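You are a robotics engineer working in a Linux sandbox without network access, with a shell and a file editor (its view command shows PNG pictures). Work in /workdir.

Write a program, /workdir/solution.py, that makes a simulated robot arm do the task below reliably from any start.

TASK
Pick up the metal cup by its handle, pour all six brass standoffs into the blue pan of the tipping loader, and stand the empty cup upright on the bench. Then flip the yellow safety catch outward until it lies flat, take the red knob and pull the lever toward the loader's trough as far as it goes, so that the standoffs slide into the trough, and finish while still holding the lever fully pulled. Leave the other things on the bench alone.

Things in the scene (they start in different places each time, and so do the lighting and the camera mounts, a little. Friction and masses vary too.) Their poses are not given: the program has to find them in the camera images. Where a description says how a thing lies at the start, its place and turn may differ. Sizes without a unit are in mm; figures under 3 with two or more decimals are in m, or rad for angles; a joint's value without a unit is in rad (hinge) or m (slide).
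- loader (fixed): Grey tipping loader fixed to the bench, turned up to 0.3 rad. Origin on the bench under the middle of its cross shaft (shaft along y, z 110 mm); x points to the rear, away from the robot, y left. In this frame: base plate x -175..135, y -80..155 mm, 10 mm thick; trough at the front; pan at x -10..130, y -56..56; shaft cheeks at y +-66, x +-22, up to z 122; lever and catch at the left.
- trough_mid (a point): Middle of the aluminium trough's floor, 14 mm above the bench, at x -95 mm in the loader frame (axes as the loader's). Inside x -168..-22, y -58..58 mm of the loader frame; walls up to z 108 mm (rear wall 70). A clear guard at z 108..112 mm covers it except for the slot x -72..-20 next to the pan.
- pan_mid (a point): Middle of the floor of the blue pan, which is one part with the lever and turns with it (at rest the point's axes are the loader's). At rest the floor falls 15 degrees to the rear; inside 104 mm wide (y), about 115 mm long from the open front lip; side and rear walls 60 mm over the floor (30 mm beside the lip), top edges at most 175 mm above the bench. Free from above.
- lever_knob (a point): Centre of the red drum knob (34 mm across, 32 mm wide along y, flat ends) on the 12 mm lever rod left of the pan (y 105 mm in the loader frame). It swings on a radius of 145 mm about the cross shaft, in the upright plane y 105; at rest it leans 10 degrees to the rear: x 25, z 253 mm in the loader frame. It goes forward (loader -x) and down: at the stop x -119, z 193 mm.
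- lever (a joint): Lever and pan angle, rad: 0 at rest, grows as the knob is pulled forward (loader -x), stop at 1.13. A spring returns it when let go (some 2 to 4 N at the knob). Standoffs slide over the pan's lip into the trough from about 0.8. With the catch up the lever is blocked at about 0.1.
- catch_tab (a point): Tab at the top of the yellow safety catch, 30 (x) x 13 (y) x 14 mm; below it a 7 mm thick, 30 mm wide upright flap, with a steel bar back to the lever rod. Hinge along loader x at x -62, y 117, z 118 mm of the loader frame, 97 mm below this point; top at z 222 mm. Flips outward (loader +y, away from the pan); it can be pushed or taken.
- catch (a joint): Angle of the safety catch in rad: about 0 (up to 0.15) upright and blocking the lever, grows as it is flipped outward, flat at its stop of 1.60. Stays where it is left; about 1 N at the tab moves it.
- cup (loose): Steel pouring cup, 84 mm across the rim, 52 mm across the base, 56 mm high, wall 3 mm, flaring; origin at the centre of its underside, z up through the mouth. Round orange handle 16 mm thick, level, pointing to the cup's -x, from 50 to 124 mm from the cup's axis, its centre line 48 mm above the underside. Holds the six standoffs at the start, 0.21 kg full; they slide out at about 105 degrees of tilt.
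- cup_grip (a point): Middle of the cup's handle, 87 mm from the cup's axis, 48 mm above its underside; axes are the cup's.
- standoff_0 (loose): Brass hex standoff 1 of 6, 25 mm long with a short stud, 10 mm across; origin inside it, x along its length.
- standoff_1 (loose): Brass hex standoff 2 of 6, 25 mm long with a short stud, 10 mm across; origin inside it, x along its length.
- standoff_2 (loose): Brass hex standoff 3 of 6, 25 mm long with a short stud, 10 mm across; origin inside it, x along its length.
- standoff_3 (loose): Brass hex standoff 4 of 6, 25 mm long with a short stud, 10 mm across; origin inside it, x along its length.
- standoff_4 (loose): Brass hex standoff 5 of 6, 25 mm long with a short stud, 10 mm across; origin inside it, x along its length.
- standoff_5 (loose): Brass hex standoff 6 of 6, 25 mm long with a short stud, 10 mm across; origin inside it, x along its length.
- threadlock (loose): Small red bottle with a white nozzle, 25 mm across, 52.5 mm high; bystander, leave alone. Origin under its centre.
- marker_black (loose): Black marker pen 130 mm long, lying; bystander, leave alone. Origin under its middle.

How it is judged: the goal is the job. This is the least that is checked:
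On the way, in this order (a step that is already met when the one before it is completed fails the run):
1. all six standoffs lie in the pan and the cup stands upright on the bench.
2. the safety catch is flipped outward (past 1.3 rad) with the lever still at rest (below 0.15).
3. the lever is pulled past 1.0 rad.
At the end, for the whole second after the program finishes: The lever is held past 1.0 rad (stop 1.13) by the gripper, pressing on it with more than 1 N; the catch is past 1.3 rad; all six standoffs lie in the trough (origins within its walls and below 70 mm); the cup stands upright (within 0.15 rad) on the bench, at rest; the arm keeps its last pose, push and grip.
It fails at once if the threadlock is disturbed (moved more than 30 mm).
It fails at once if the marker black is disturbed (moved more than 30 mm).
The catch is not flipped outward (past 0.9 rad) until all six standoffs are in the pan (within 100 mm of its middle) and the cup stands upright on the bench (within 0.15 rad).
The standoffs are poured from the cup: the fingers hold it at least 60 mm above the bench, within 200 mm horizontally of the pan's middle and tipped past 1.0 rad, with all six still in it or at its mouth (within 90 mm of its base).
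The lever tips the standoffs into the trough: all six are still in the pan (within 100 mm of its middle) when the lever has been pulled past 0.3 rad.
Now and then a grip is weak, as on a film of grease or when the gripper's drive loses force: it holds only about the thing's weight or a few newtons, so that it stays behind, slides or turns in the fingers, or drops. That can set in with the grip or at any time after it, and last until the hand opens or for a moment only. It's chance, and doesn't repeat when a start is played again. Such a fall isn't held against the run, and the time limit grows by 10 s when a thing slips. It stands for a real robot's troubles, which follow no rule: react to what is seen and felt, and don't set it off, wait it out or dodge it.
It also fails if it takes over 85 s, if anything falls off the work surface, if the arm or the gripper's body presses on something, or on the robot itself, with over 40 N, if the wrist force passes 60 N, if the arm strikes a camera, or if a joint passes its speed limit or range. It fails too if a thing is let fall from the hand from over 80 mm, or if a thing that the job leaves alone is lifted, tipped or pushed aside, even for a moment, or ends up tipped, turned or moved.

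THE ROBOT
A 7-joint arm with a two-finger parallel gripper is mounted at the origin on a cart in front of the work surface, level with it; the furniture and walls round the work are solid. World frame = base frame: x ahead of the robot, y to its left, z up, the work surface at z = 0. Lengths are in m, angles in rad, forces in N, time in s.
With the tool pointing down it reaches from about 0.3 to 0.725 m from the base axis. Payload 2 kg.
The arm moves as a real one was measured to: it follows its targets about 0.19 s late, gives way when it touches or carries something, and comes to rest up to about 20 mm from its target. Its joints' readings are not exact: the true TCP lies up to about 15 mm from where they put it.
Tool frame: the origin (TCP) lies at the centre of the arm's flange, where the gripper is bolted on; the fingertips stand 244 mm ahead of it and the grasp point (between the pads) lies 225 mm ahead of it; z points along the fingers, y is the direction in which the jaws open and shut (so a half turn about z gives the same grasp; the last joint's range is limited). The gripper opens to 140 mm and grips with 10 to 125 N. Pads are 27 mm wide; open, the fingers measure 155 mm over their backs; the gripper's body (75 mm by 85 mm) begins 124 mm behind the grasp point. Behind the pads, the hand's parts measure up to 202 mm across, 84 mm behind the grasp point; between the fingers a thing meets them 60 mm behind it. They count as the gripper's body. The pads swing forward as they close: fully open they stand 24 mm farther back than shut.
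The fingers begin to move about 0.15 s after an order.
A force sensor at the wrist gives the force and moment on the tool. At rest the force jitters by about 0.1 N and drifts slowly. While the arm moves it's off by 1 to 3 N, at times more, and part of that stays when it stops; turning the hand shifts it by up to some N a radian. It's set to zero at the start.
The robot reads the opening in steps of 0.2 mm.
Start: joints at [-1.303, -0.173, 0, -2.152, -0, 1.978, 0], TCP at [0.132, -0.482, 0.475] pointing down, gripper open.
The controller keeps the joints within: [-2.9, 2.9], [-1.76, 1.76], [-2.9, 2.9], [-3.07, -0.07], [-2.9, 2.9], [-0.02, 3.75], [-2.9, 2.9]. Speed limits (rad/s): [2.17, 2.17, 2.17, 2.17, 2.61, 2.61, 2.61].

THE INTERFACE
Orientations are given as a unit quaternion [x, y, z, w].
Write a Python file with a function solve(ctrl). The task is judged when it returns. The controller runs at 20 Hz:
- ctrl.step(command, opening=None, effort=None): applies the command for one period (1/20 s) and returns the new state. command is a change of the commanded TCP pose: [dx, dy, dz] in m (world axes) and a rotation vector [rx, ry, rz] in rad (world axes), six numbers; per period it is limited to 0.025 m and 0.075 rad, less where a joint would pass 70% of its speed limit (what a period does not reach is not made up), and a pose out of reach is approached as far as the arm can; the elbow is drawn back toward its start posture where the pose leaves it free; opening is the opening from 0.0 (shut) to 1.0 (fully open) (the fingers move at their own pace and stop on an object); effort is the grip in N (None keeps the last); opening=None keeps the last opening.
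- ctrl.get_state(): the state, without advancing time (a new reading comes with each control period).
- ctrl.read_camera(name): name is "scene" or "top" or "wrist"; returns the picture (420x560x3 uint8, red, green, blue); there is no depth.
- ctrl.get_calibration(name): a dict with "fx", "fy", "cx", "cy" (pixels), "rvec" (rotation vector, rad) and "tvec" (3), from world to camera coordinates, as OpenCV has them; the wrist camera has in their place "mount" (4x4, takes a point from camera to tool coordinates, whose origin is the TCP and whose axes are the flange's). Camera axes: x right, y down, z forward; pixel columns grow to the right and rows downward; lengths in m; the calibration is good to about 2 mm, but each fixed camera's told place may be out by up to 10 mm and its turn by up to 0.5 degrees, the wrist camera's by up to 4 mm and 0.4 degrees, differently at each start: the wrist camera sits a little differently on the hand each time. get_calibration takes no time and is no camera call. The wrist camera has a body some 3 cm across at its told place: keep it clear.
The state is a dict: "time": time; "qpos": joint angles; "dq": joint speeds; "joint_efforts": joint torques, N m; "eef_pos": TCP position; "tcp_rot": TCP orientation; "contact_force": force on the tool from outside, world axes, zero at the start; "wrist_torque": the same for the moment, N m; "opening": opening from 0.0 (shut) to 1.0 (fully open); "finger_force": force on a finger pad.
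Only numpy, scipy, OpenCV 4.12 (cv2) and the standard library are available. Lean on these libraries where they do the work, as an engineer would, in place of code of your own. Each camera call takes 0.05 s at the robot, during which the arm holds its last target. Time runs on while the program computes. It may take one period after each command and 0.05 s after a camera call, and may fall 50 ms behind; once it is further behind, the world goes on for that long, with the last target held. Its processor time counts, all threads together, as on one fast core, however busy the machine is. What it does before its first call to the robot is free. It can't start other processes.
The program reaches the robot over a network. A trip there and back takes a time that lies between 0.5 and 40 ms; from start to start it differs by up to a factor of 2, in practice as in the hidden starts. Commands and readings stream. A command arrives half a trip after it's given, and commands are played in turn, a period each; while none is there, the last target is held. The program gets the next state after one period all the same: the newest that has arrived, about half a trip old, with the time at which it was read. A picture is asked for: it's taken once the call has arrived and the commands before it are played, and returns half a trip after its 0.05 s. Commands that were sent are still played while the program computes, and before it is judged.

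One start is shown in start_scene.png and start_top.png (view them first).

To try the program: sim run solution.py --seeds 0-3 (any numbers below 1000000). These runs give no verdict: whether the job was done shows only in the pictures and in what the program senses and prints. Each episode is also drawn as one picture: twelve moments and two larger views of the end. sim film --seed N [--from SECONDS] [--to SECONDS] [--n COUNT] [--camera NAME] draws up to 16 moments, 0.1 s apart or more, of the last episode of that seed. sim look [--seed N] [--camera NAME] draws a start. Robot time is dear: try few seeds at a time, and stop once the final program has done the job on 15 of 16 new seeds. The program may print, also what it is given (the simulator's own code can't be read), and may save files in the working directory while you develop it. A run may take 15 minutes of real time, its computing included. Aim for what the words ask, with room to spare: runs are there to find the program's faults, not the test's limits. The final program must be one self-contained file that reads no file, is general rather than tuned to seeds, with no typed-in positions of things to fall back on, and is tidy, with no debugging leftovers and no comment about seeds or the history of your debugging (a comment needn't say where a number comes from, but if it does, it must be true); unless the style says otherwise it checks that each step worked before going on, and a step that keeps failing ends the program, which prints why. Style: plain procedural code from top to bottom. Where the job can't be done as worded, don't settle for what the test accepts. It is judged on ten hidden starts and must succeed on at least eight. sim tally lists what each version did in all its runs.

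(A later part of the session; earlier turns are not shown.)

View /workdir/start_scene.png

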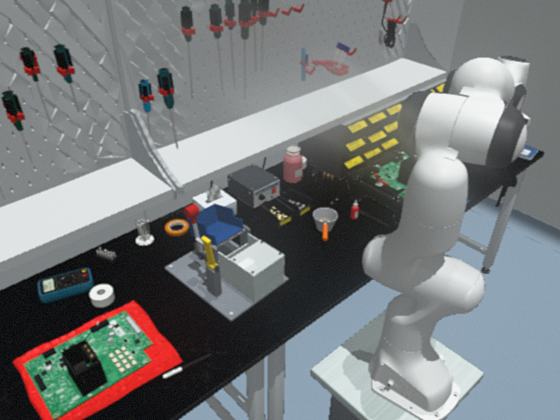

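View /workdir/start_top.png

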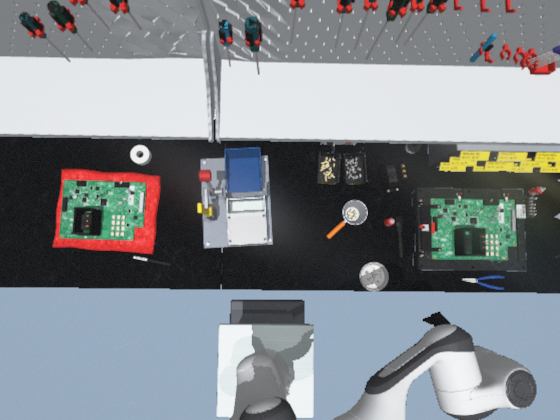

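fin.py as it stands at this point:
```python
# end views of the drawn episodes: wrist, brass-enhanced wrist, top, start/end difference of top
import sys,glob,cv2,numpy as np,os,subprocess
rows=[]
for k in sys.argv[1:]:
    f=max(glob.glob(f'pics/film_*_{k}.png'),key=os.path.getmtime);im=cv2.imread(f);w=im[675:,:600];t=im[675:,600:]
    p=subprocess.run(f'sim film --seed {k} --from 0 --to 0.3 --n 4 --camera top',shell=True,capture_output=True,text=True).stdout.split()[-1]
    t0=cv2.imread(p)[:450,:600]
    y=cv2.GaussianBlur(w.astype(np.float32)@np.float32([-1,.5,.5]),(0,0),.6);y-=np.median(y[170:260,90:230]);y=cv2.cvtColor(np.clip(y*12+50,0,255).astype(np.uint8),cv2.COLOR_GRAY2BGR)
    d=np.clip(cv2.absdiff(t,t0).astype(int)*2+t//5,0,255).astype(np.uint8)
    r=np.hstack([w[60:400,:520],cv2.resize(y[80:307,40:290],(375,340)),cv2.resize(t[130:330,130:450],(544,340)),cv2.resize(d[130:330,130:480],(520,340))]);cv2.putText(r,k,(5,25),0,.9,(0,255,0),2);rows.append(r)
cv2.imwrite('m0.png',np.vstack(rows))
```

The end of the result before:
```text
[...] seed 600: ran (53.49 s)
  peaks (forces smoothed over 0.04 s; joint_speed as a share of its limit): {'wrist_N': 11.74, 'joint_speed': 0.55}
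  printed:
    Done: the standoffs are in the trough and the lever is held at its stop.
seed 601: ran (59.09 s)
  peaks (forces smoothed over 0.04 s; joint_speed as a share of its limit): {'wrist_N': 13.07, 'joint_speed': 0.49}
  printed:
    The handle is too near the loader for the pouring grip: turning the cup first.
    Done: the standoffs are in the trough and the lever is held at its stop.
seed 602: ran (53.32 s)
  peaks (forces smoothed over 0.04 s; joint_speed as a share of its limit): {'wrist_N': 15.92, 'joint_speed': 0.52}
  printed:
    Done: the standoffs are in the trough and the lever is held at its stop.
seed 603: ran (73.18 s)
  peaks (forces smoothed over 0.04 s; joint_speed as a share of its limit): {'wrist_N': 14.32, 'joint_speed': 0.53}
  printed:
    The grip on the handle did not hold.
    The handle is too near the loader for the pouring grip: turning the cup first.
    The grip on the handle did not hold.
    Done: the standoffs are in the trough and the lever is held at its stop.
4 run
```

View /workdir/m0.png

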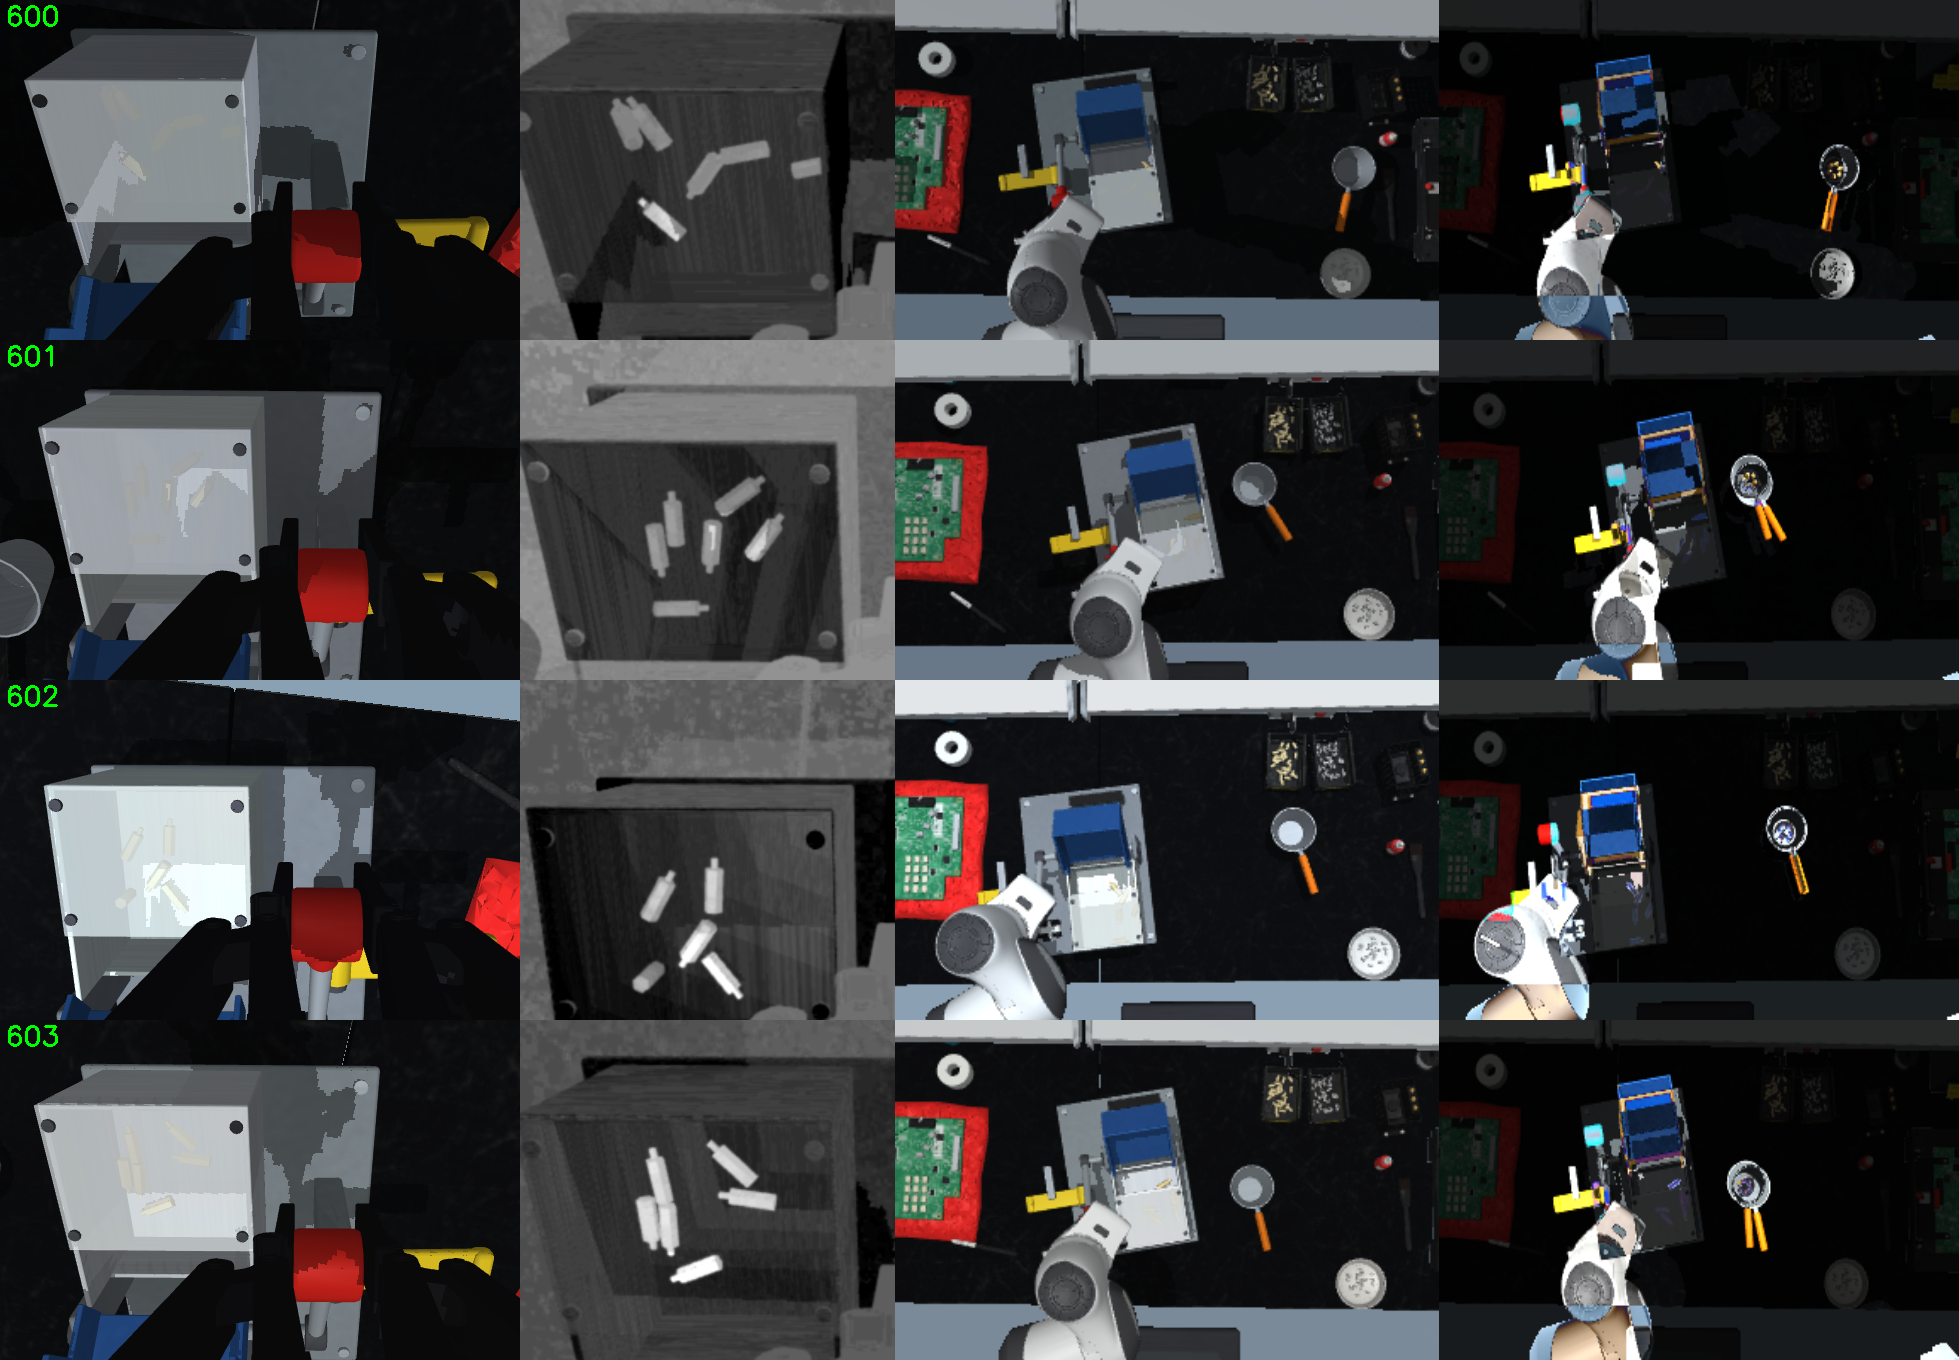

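```bash
cd /workdir; p=$(sim film --seed 602 --from 49.0 --to 50.2 --n 4 --camera wrist | awk '{print $2}'); cp $p m1.png; sim run solution.py --seeds 604-607 | grep -v drawn; python3 fin.py 604 605 606 607
```

View /workdir/m1.png

View /workdir/m0.png

```text
seed 604: ran (52.33 s)
  peaks (forces smoothed over 0.04 s; joint_speed as a share of its limit): {'wrist_N': 13.44, 'joint_speed': 0.54}
  printed:
    Done: the standoffs are in the trough and the lever is held at its stop.
seed 605: ran (51.55 s)
  peaks (forces smoothed over 0.04 s; joint_speed as a share of its limit): {'wrist_N': 13.49, 'joint_speed': 0.5}
  printed:
    Done: the standoffs are in the trough and the lever is held at its stop.
seed 606: ran (55.39 s)
  peaks (forces smoothed over 0.04 s; joint_speed as a share of its limit): {'wrist_N': 12.73, 'joint_speed': 0.52}
  printed:
    Done: the standoffs are in the trough and the lever is held at its stop.
seed 607: ran (50.49 s)
  peaks (forces smoothed over 0.04 s; joint_speed as a share of its limit): {'wrist_N': 13.34, 'joint_speed': 0.46}
  printed:
    Done: the standoffs are in the trough and the lever is held at its stop.
4 run
```

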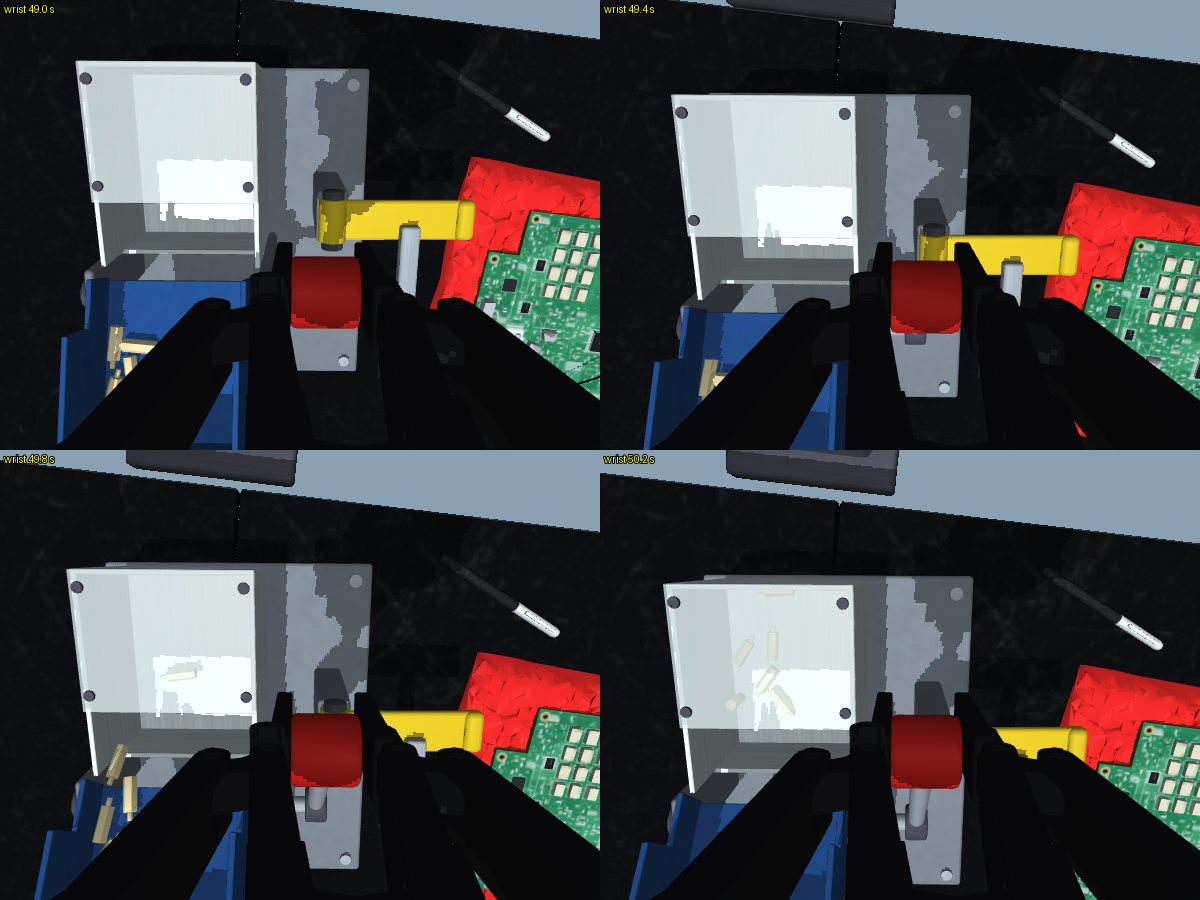

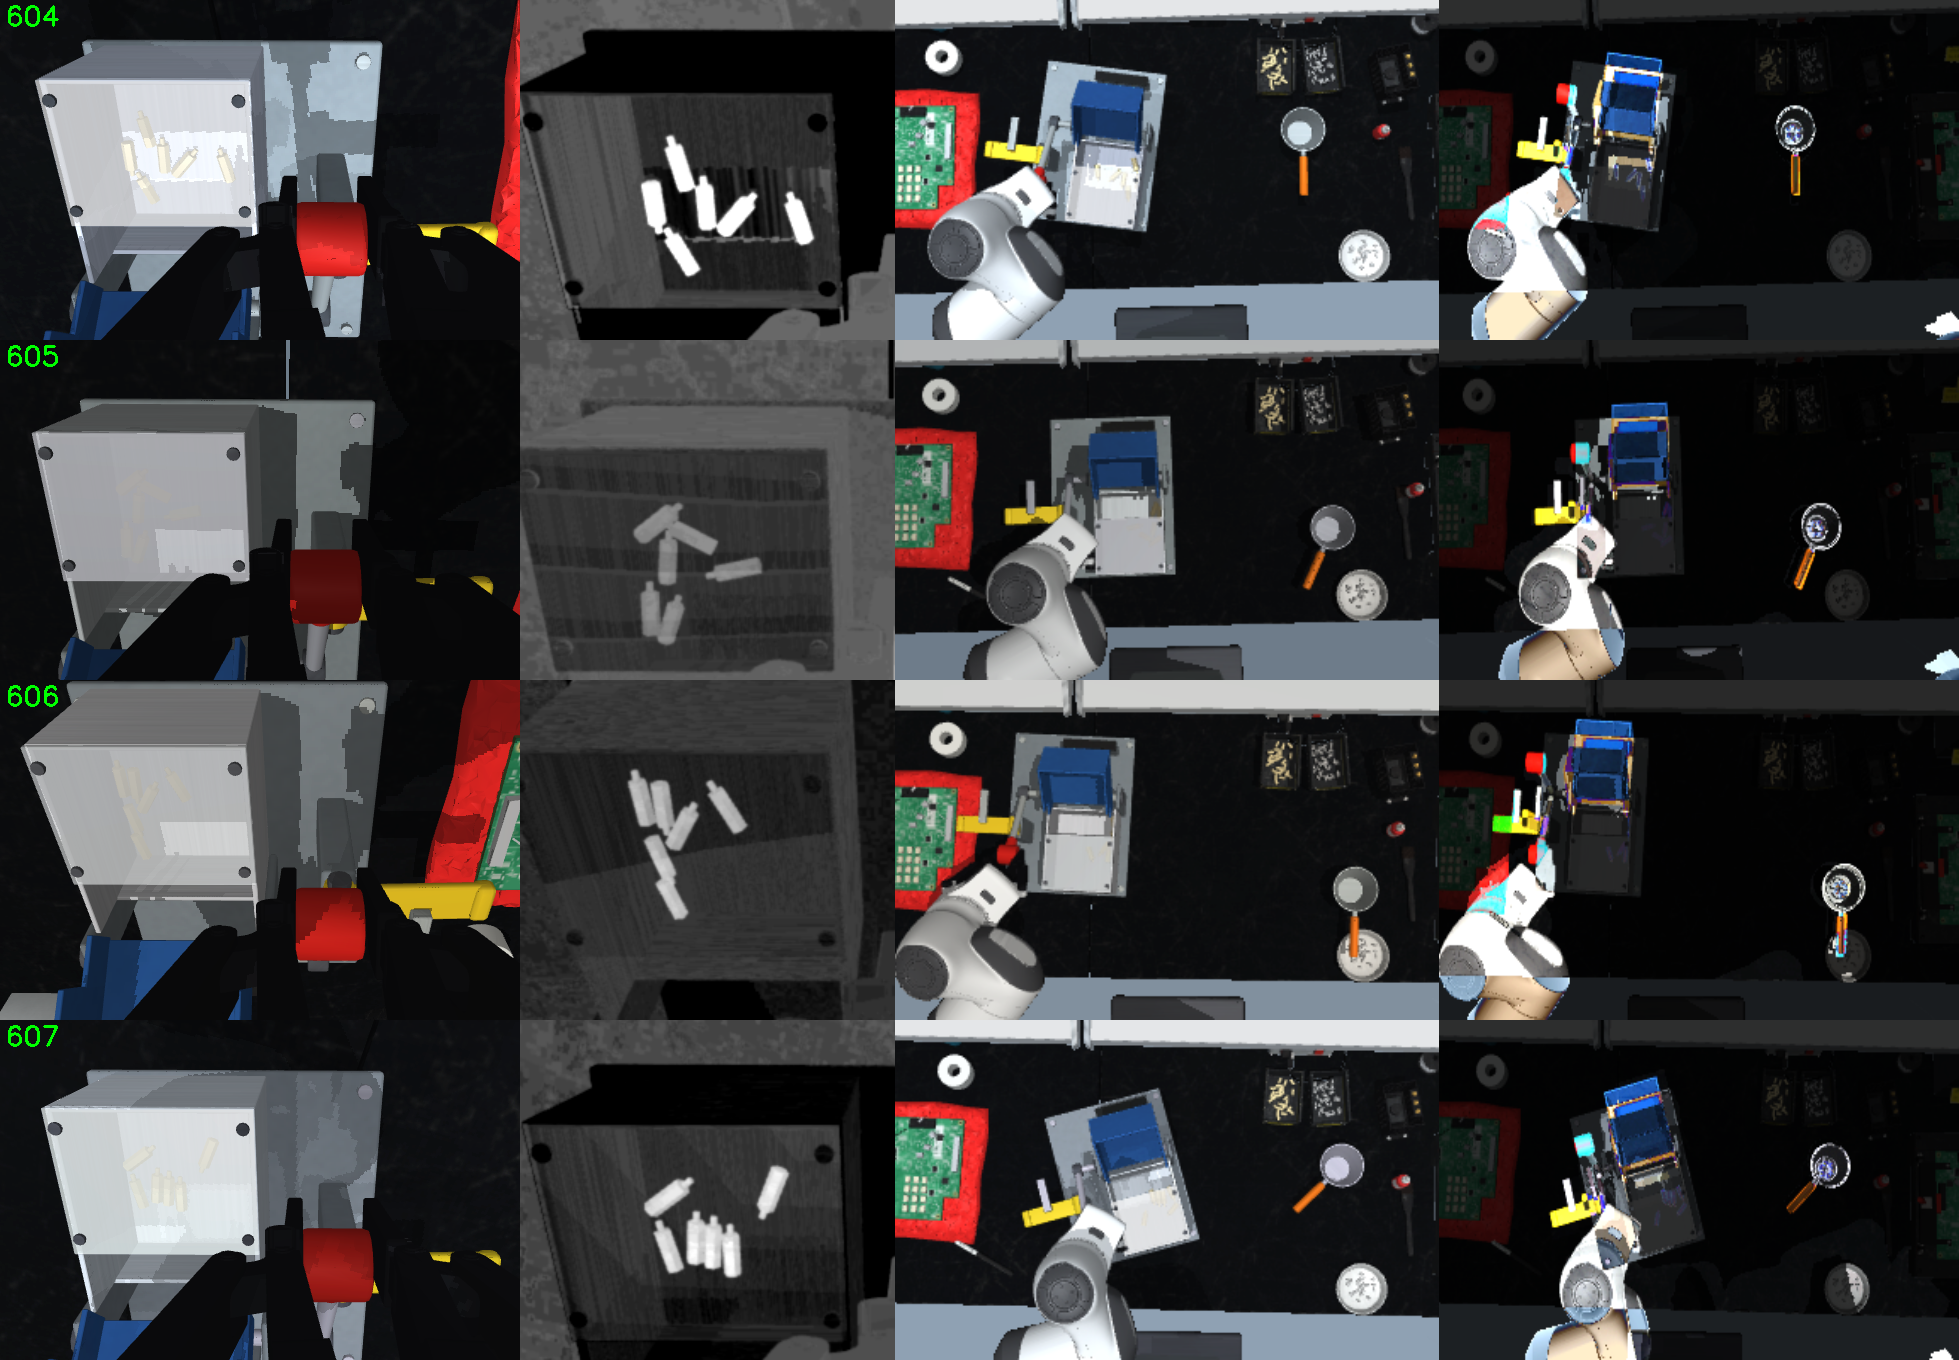

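```bash
cd /workdir; sim run solution.py --seeds 608-611 | grep -v drawn; python3 fin.py 608 609 610 611
```

View /workdir/m0.png

```text
seed 608: ran (51.78 s)
  peaks (forces smoothed over 0.04 s; joint_speed as a share of its limit): {'wrist_N': 12.22, 'joint_speed': 0.53}
  printed:
    Done: the standoffs are in the trough and the lever is held at its stop.
seed 609: ran (49.78 s)
  peaks (forces smoothed over 0.04 s; joint_speed as a share of its limit): {'wrist_N': 13.0, 'joint_speed': 0.55}
  printed:
    Done: the standoffs are in the trough and the lever is held at its stop.
seed 610: ran (57.1 s)
  peaks (forces smoothed over 0.04 s; joint_speed as a share of its limit): {'wrist_N': 14.65, 'joint_speed': 0.53}
  printed:
    The grip on the handle did not hold.
    Done: the standoffs are in the trough and the lever is held at its stop.
seed 611: ran (51.07 s)
  peaks (forces smoothed over 0.04 s; joint_speed as a share of its limit): {'wrist_N': 11.5, 'joint_speed': 0.49}
  printed:
    Done: the standoffs are in the trough and the lever is held at its stop.
4 run
```

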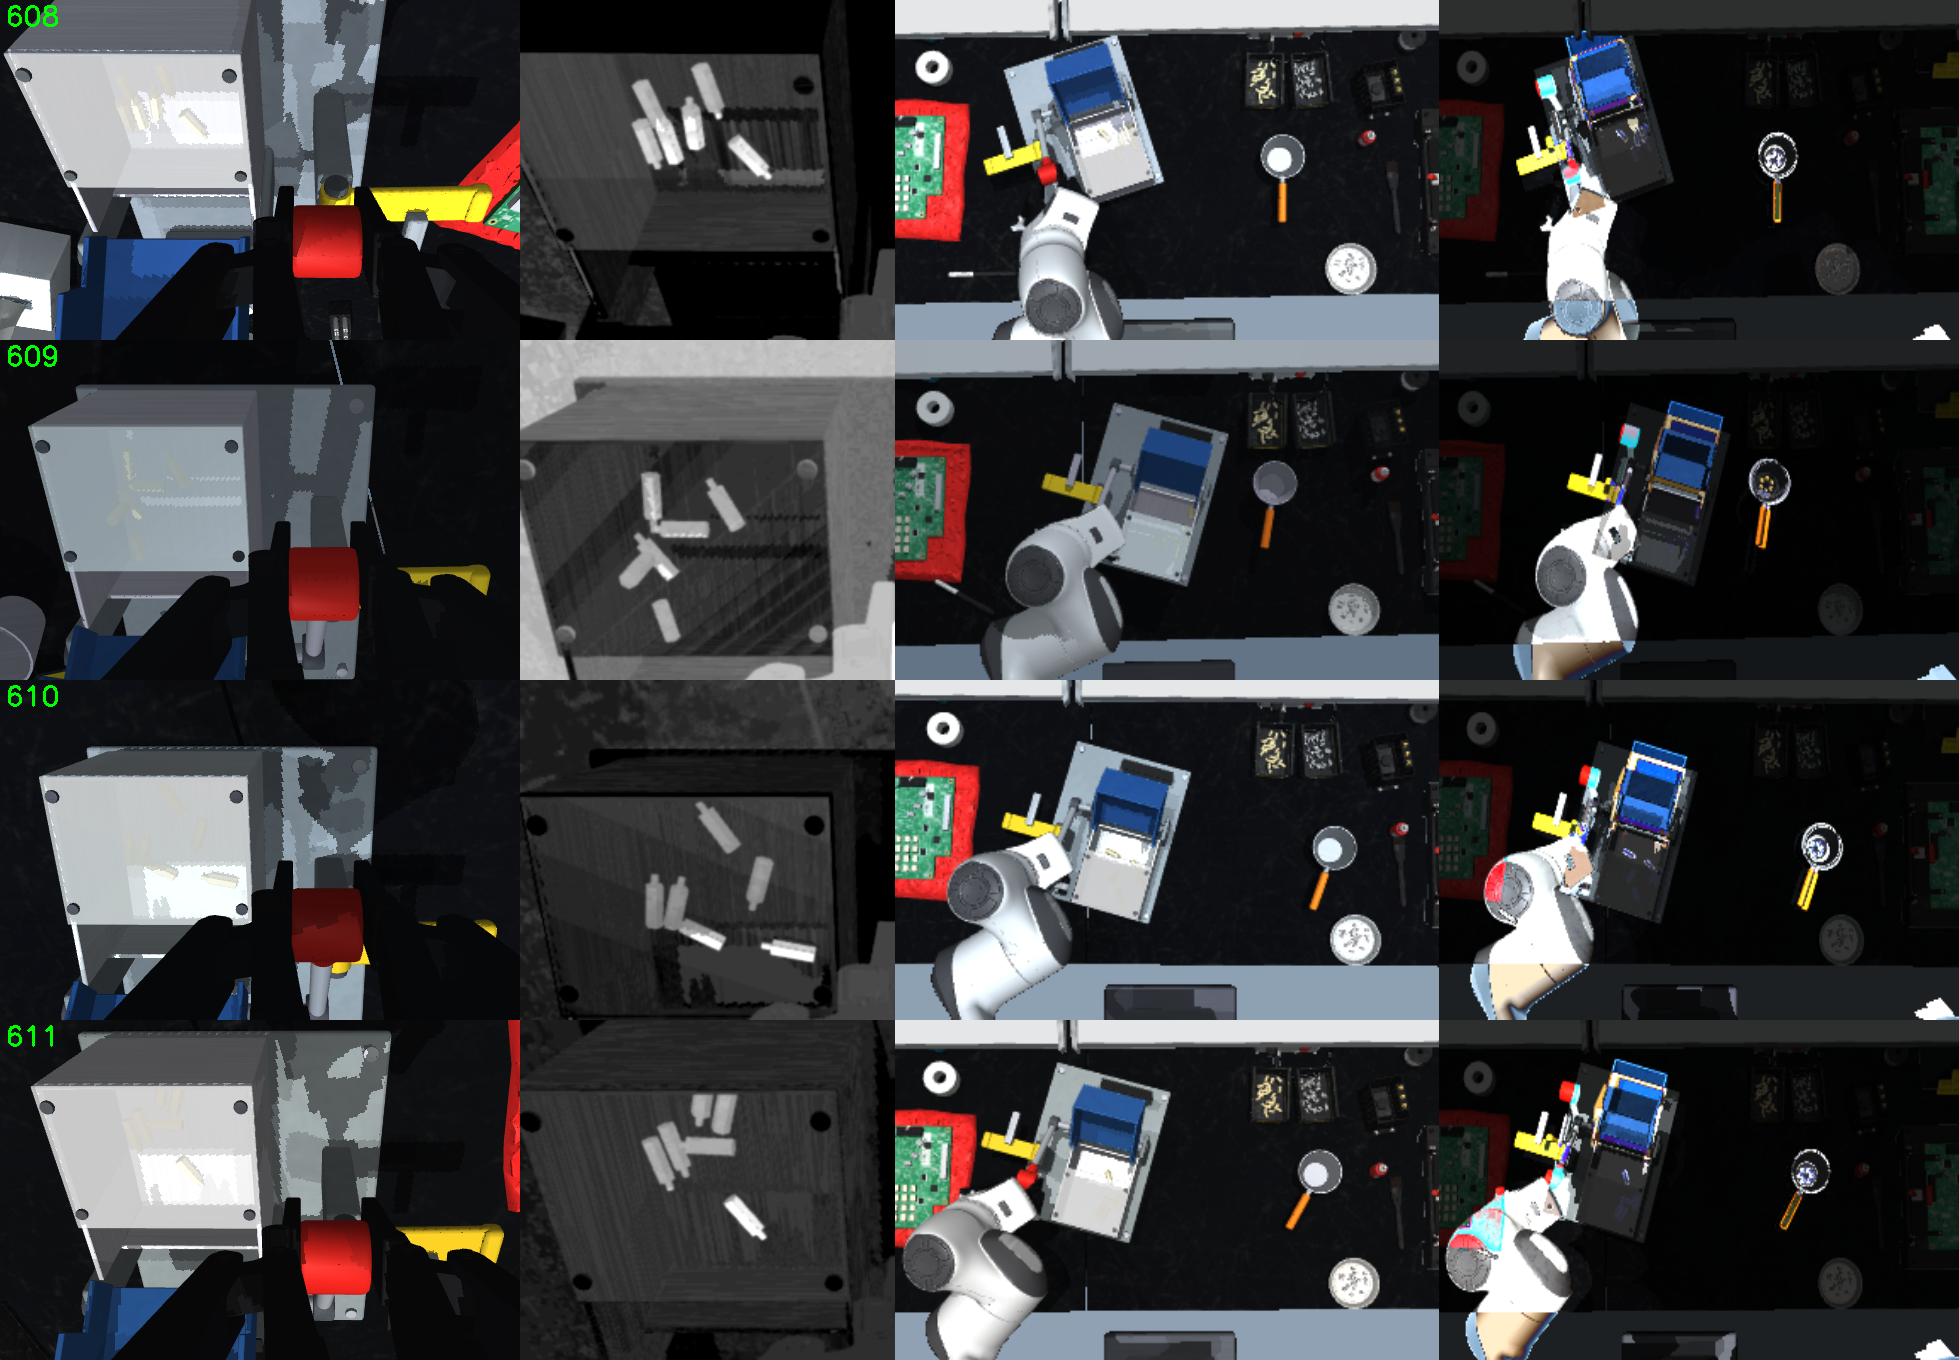

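```bash
cd /workdir; sim run solution.py --seeds 612-615 | grep -v drawn; python3 fin.py 612 613 614 615; sim tally | tail -9; md5sum solution.py; grep -n -i -E 'seed|DEV\b|debug|open\(|pickle' solution.py; python3 - <<'E'
import ast,re
s=open('solution.py').read();t=ast.parse(s)
names=[n.name for n in t.body if isinstance(n,ast.FunctionDef)]+[x.id for n in t.body if isinstance(n,ast.Assign) for tg in n.targets for x in ast.walk(tg) if isinstance(x,ast.Name)]
print('unused:',[n for n in names if len(re.findall(r'\b%s\b'%n,s))<2])
E
sed -n '24,46p' solution.py; sed -n '/^def turn_cup/,/^def stand_cup/p;/^def empty_cup/,/^# ----/p' solution.py
```

View /workdir/m0.png

```text
seed 612: ran (51.18 s)
  peaks (forces smoothed over 0.04 s; joint_speed as a share of its limit): {'wrist_N': 9.93, 'joint_speed': 0.5}
  printed:
    Done: the standoffs are in the trough and the lever is held at its stop.
seed 613: ran (60.63 s)
  peaks (forces smoothed over 0.04 s; joint_speed as a share of its limit): {'wrist_N': 14.81, 'joint_speed': 0.55}
  printed:
    The handle is too near the loader for the pouring grip: turning the cup first.
    Done: the standoffs are in the trough and the lever is held at its stop.
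seed 614: ran (61.15 s)
  peaks (forces smoothed over 0.04 s; joint_speed as a share of its limit): {'wrist_N': 11.07, 'joint_speed': 0.5}
  printed:
    The handle is too near the loader for the pouring grip: turning the cup first.
    Done: the standoffs are in the trough and the lever is held at its stop.
seed 615: ran (53.54 s)
  peaks (forces smoothed over 0.04 s; joint_speed as a share of its limit): {'wrist_N': 15.8, 'joint_speed': 0.45}
  printed:
    Done: the standoffs are in the trough and the lever is held at its stop.
4 run
version 18, dev.py: 3 runs, on seeds 5,206,214; peak wrist force 6 N, highest fall 15 mm, largest shift of a thing to be left alone 0 mm
version 19, solution.py: 4 runs, on seeds 300-303; peak wrist force 16 N, highest fall 84 mm, largest shift of a thing to be left alone 0 mm
version 20, dev.py: 1 runs, on seeds 300; peak wrist force 2 N, highest fall 0 mm, largest shift of a thing to be left alone 0 mm
version 21, dev.py: 2 runs, on seeds 300,302; peak wrist force 13 N, highest fall 67 mm, largest shift of a thing to be left alone 0 mm
version 22, solution.py: 8 runs, on seeds 400-407; peak wrist force 25 N, highest fall 78 mm, largest shift of a thing to be left alone 0 mm
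version 23, dev.py: 1 runs, on seeds 407; peak wrist force 2 N, highest fall 0 mm, largest shift of a thing to be left alone 0 mm
version 24, solution.py: 9 runs, on seeds 407,500-507; peak wrist force 17 N, highest fall 86 mm, largest shift of a thing to be left alone 0 mm
version 25, dev.py: 2 runs, on seeds 504,506; peak wrist force 14 N, highest fall 76 mm, largest shift of a thing to be left alone 0 mm
version 26, solution.py as it stands: 16 runs, on seeds 600-615; peak wrist force 16 N, highest fall 90 mm, largest shift of a thing to be left alone 0 mm
53bcecaf31dc93b82131c72c8fb19787  solution.py
unused: ['solve']
LINKS = [(0, 0, 0.333), (-90, 0, 0), (90, 0, 0.316), (90, 0.0825, 0),
         (-90, -0.0825, 0.384), (90, 0, 0), (90, 0.088, 0)]

# Cup
BASE_RADIUS, RIM_RADIUS, CUP_HEIGHT = 0.026, 0.042, 0.056
GRIP_RADIUS, HANDLE_HEIGHT = 0.080, 0.048
GRIP_LEANS = np.radians([(12, 18), (21, 9), (9, 14)])    # hand back and to the left, best first
TURNING_LEAN = np.radians((6, -20))                      # away from the loader; no good for pouring
KNUCKLE_ROOM = 0.033
FREE_HEADING = 0.35           # turned this far in the loader frame, the handle points away from the trough
GRIP_OPENING = 0.044
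CUP_EFFORT = 80
CARRY_HEIGHT = 0.20
HANGING_DROOP = 1.15          # how far a cup that is free to turn in the fingers droops
POUR_SIDE = np.radians(63)    # the pouring lip lies this far to the right of the cup's x axis
# Tilt in degrees, then the lip in the loader frame: x (from the pouring point), y and z.
# The cup dips between the pan's walls before the standoffs slide, and comes back above the walls.
POUR_PATH = np.array([[70, -0.043, -0.022, 0.197], [75, -0.030, -0.030, 0.168], [82, -0.008, -0.028, 0.141],
                      [92, -0.002, -0.020, 0.137], [107, 0.0, -0.012, 0.137], [122, 0.004, 0.0, 0.150]])
RETURN_PATH = np.array([POUR_PATH[0], [88, -0.023, -0.015, 0.171], [102, 0.002, -0.009, 0.155],
                        POUR_PATH[-1]])
START_TILT, DIPPED_TILT, FULL_TILT = POUR_PATH[[0, 2, -1], 0]
STANDOFF_AREA = 250           # mm^2 that one standoff covers when it lies
def turn_cup(arm, held, loader):
    """Turn the lifted cup over its place until the pouring grip clears the trough. Returns its new pose."""
    cup = held["grip"] @ held["cup"]
    while (knuckle_room(handle_grip(cup, *GRIP_LEANS[0]), loader) < KNUCKLE_ROOM + 0.007
           and difference(loader, cup)[5] < FREE_HEADING):
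        cup = cup @ turn(z=0.05)
    held["grip"] = cup @ np.linalg.inv(held["cup"])
    move(arm, raised(held["grip"], 0.03), until=lambda: grip_fails(arm))
    return cup


def pouring_pose(spot, path, tilt):
    """The cup, tipped to the robot's right by `tilt` degrees, with its lip on the path."""
    lip = [np.interp(tilt, path[:, 0], path[:, i]) for i in (1, 2, 3)]
    return (shift(*apply(spot, lip)) @ turn(z=-np.pi / 2) @ turn(y=np.radians(tilt))
            @ shift(-RIM_RADIUS, 0, -CUP_HEIGHT) @ turn(z=POUR_SIDE))


def reading_error(arm, held, catch_model):
    """The joints' readings err differently in each posture: how far the catch now seems to be off.

    The handle crosses the catch in the picture, so the pieces on either side are taken together.
    """
    view = take_view(arm, "wrist")
    handle = hull_mask(view, apply(hand_pose(arm) @ slipped_cup(held, *held["slip"]), HANDLE))
    pieces = blobs(colour_mask(view, "yellow") & hull_mask(view, catch_model, 0.02) & ~handle, 40)
    if not pieces:
        return np.zeros(3)
    outline, spread = extents(np.vstack(pieces)) + 0.3, (0.01, 0.005, 0.01)
    fit = least_squares(lambda p: np.r_[extents(project(view, catch_model + p)) - outline, p / spread],
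                        np.zeros(3), loss="cauchy", x_scale=spread)
    credible = np.median(np.abs(fit.fun)) < 1.5 and np.abs(fit.x / spread).max() < 2
    return fit.x if credible else np.zeros(3)


def pour(arm, held, loader, catch, shelf):
    """Tip the cup over the pan and bring it back over its place.

    Turns back early, and returns False, if the grip fails before the standoffs start to slide.
    """
    spot = loader @ shift(x=min(0.052, shelf - 0.022))
    carrying = raised(held["grip"], CARRY_HEIGHT)
    error = np.zeros(3)

    def tipped(tilt, path=POUR_PATH):
        cup = shift(*error) @ pouring_pose(spot, path, tilt)
        return cup @ np.linalg.inv(slipped_cup(held, *held["slip"]))

    def carry(goal):
        return not move(arm, goal, until=lambda: grip_fails(arm)) and fit_to_pour(arm, held)

    if not carry(carrying):
        return False
    poured = False
    if carry(tipped(START_TILT)):
        settle(arm, 0.004)
        error = reading_error(arm, held, catch_points(loader, catch))
        over_pan = tipped(START_TILT)
        move(arm, over_pan)
        failed = follow(arm, tipped, START_TILT, DIPPED_TILT, 1.5, until=lambda: grip_fails(arm))
        poured = not failed and fit_to_pour(arm, held)
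        if poured:
            move(arm, tipped(DIPPED_TILT))
            follow(arm, tipped, DIPPED_TILT, FULL_TILT, 2.4)
            hold(arm, 0.6, True)
            follow(arm, lambda tilt: tipped(tilt, RETURN_PATH), FULL_TILT, START_TILT, 1.9)
        else:
            move(arm, over_pan, 0.1)
    move(arm, carrying)
    return poured


def stand_cup(arm, held):
def empty_cup(arm, cup, loader, catch, shelf):
    """Pour until the cup stands empty on the bench."""
    cup, _ = inspect_cup(arm, cup)
    for _ in range(ATTEMPTS):
        grip = pouring_grip(cup, loader)
        heading = difference(loader, cup)[5]
        crowded = knuckle_room(grip, loader) < KNUCKLE_ROOM and heading < FREE_HEADING - 0.1
        held = take_cup(arm, cup, handle_grip(cup, *TURNING_LEAN) if crowded else grip)
        poured = False
        if held is None:
            print("The grip on the handle did not hold.")
        elif crowded:
            print("The handle is too near the loader for the pouring grip: turning the cup first.")
            cup = turn_cup(arm, held, loader)
        elif pour(arm, held, loader, catch, shelf):
            poured = True
        else:
            print("The grip gave way before the pour.")
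        if held is not None and not stand_cup(arm, held):
            print("The cup has dropped out of the fingers.")
            inspect_loader(arm, loader)    # takes the arm out of the top camera's way
            cup = find_cup(take_view(arm, "top"))
        cup, has_brass = inspect_cup(arm, cup)
        if poured and not has_brass:
            return
    raise RuntimeError("the cup could not be emptied")


# ---------------------------------------------------------------- the loader
```

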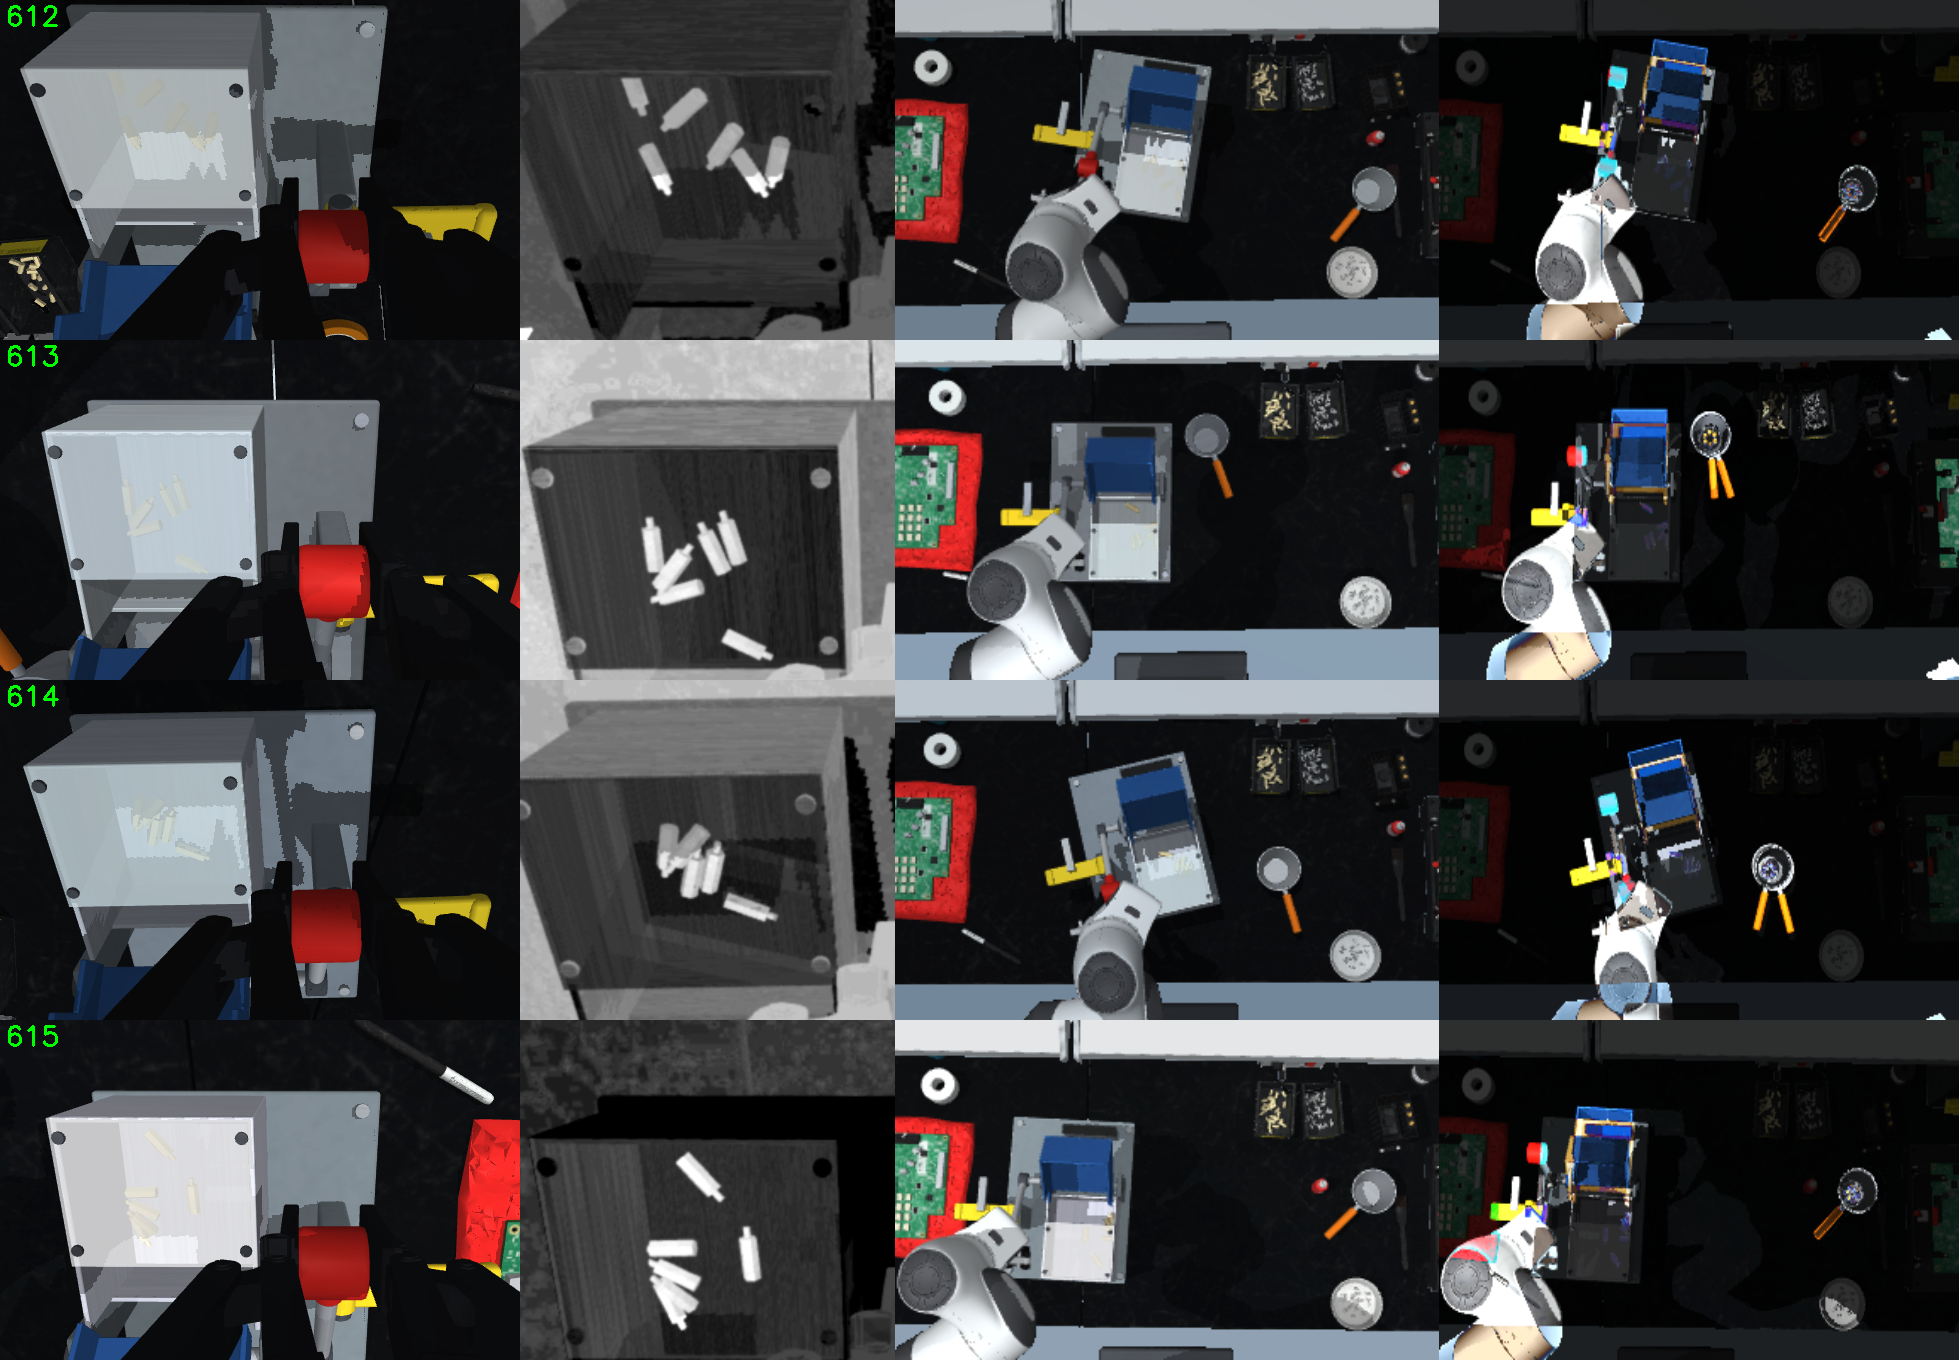

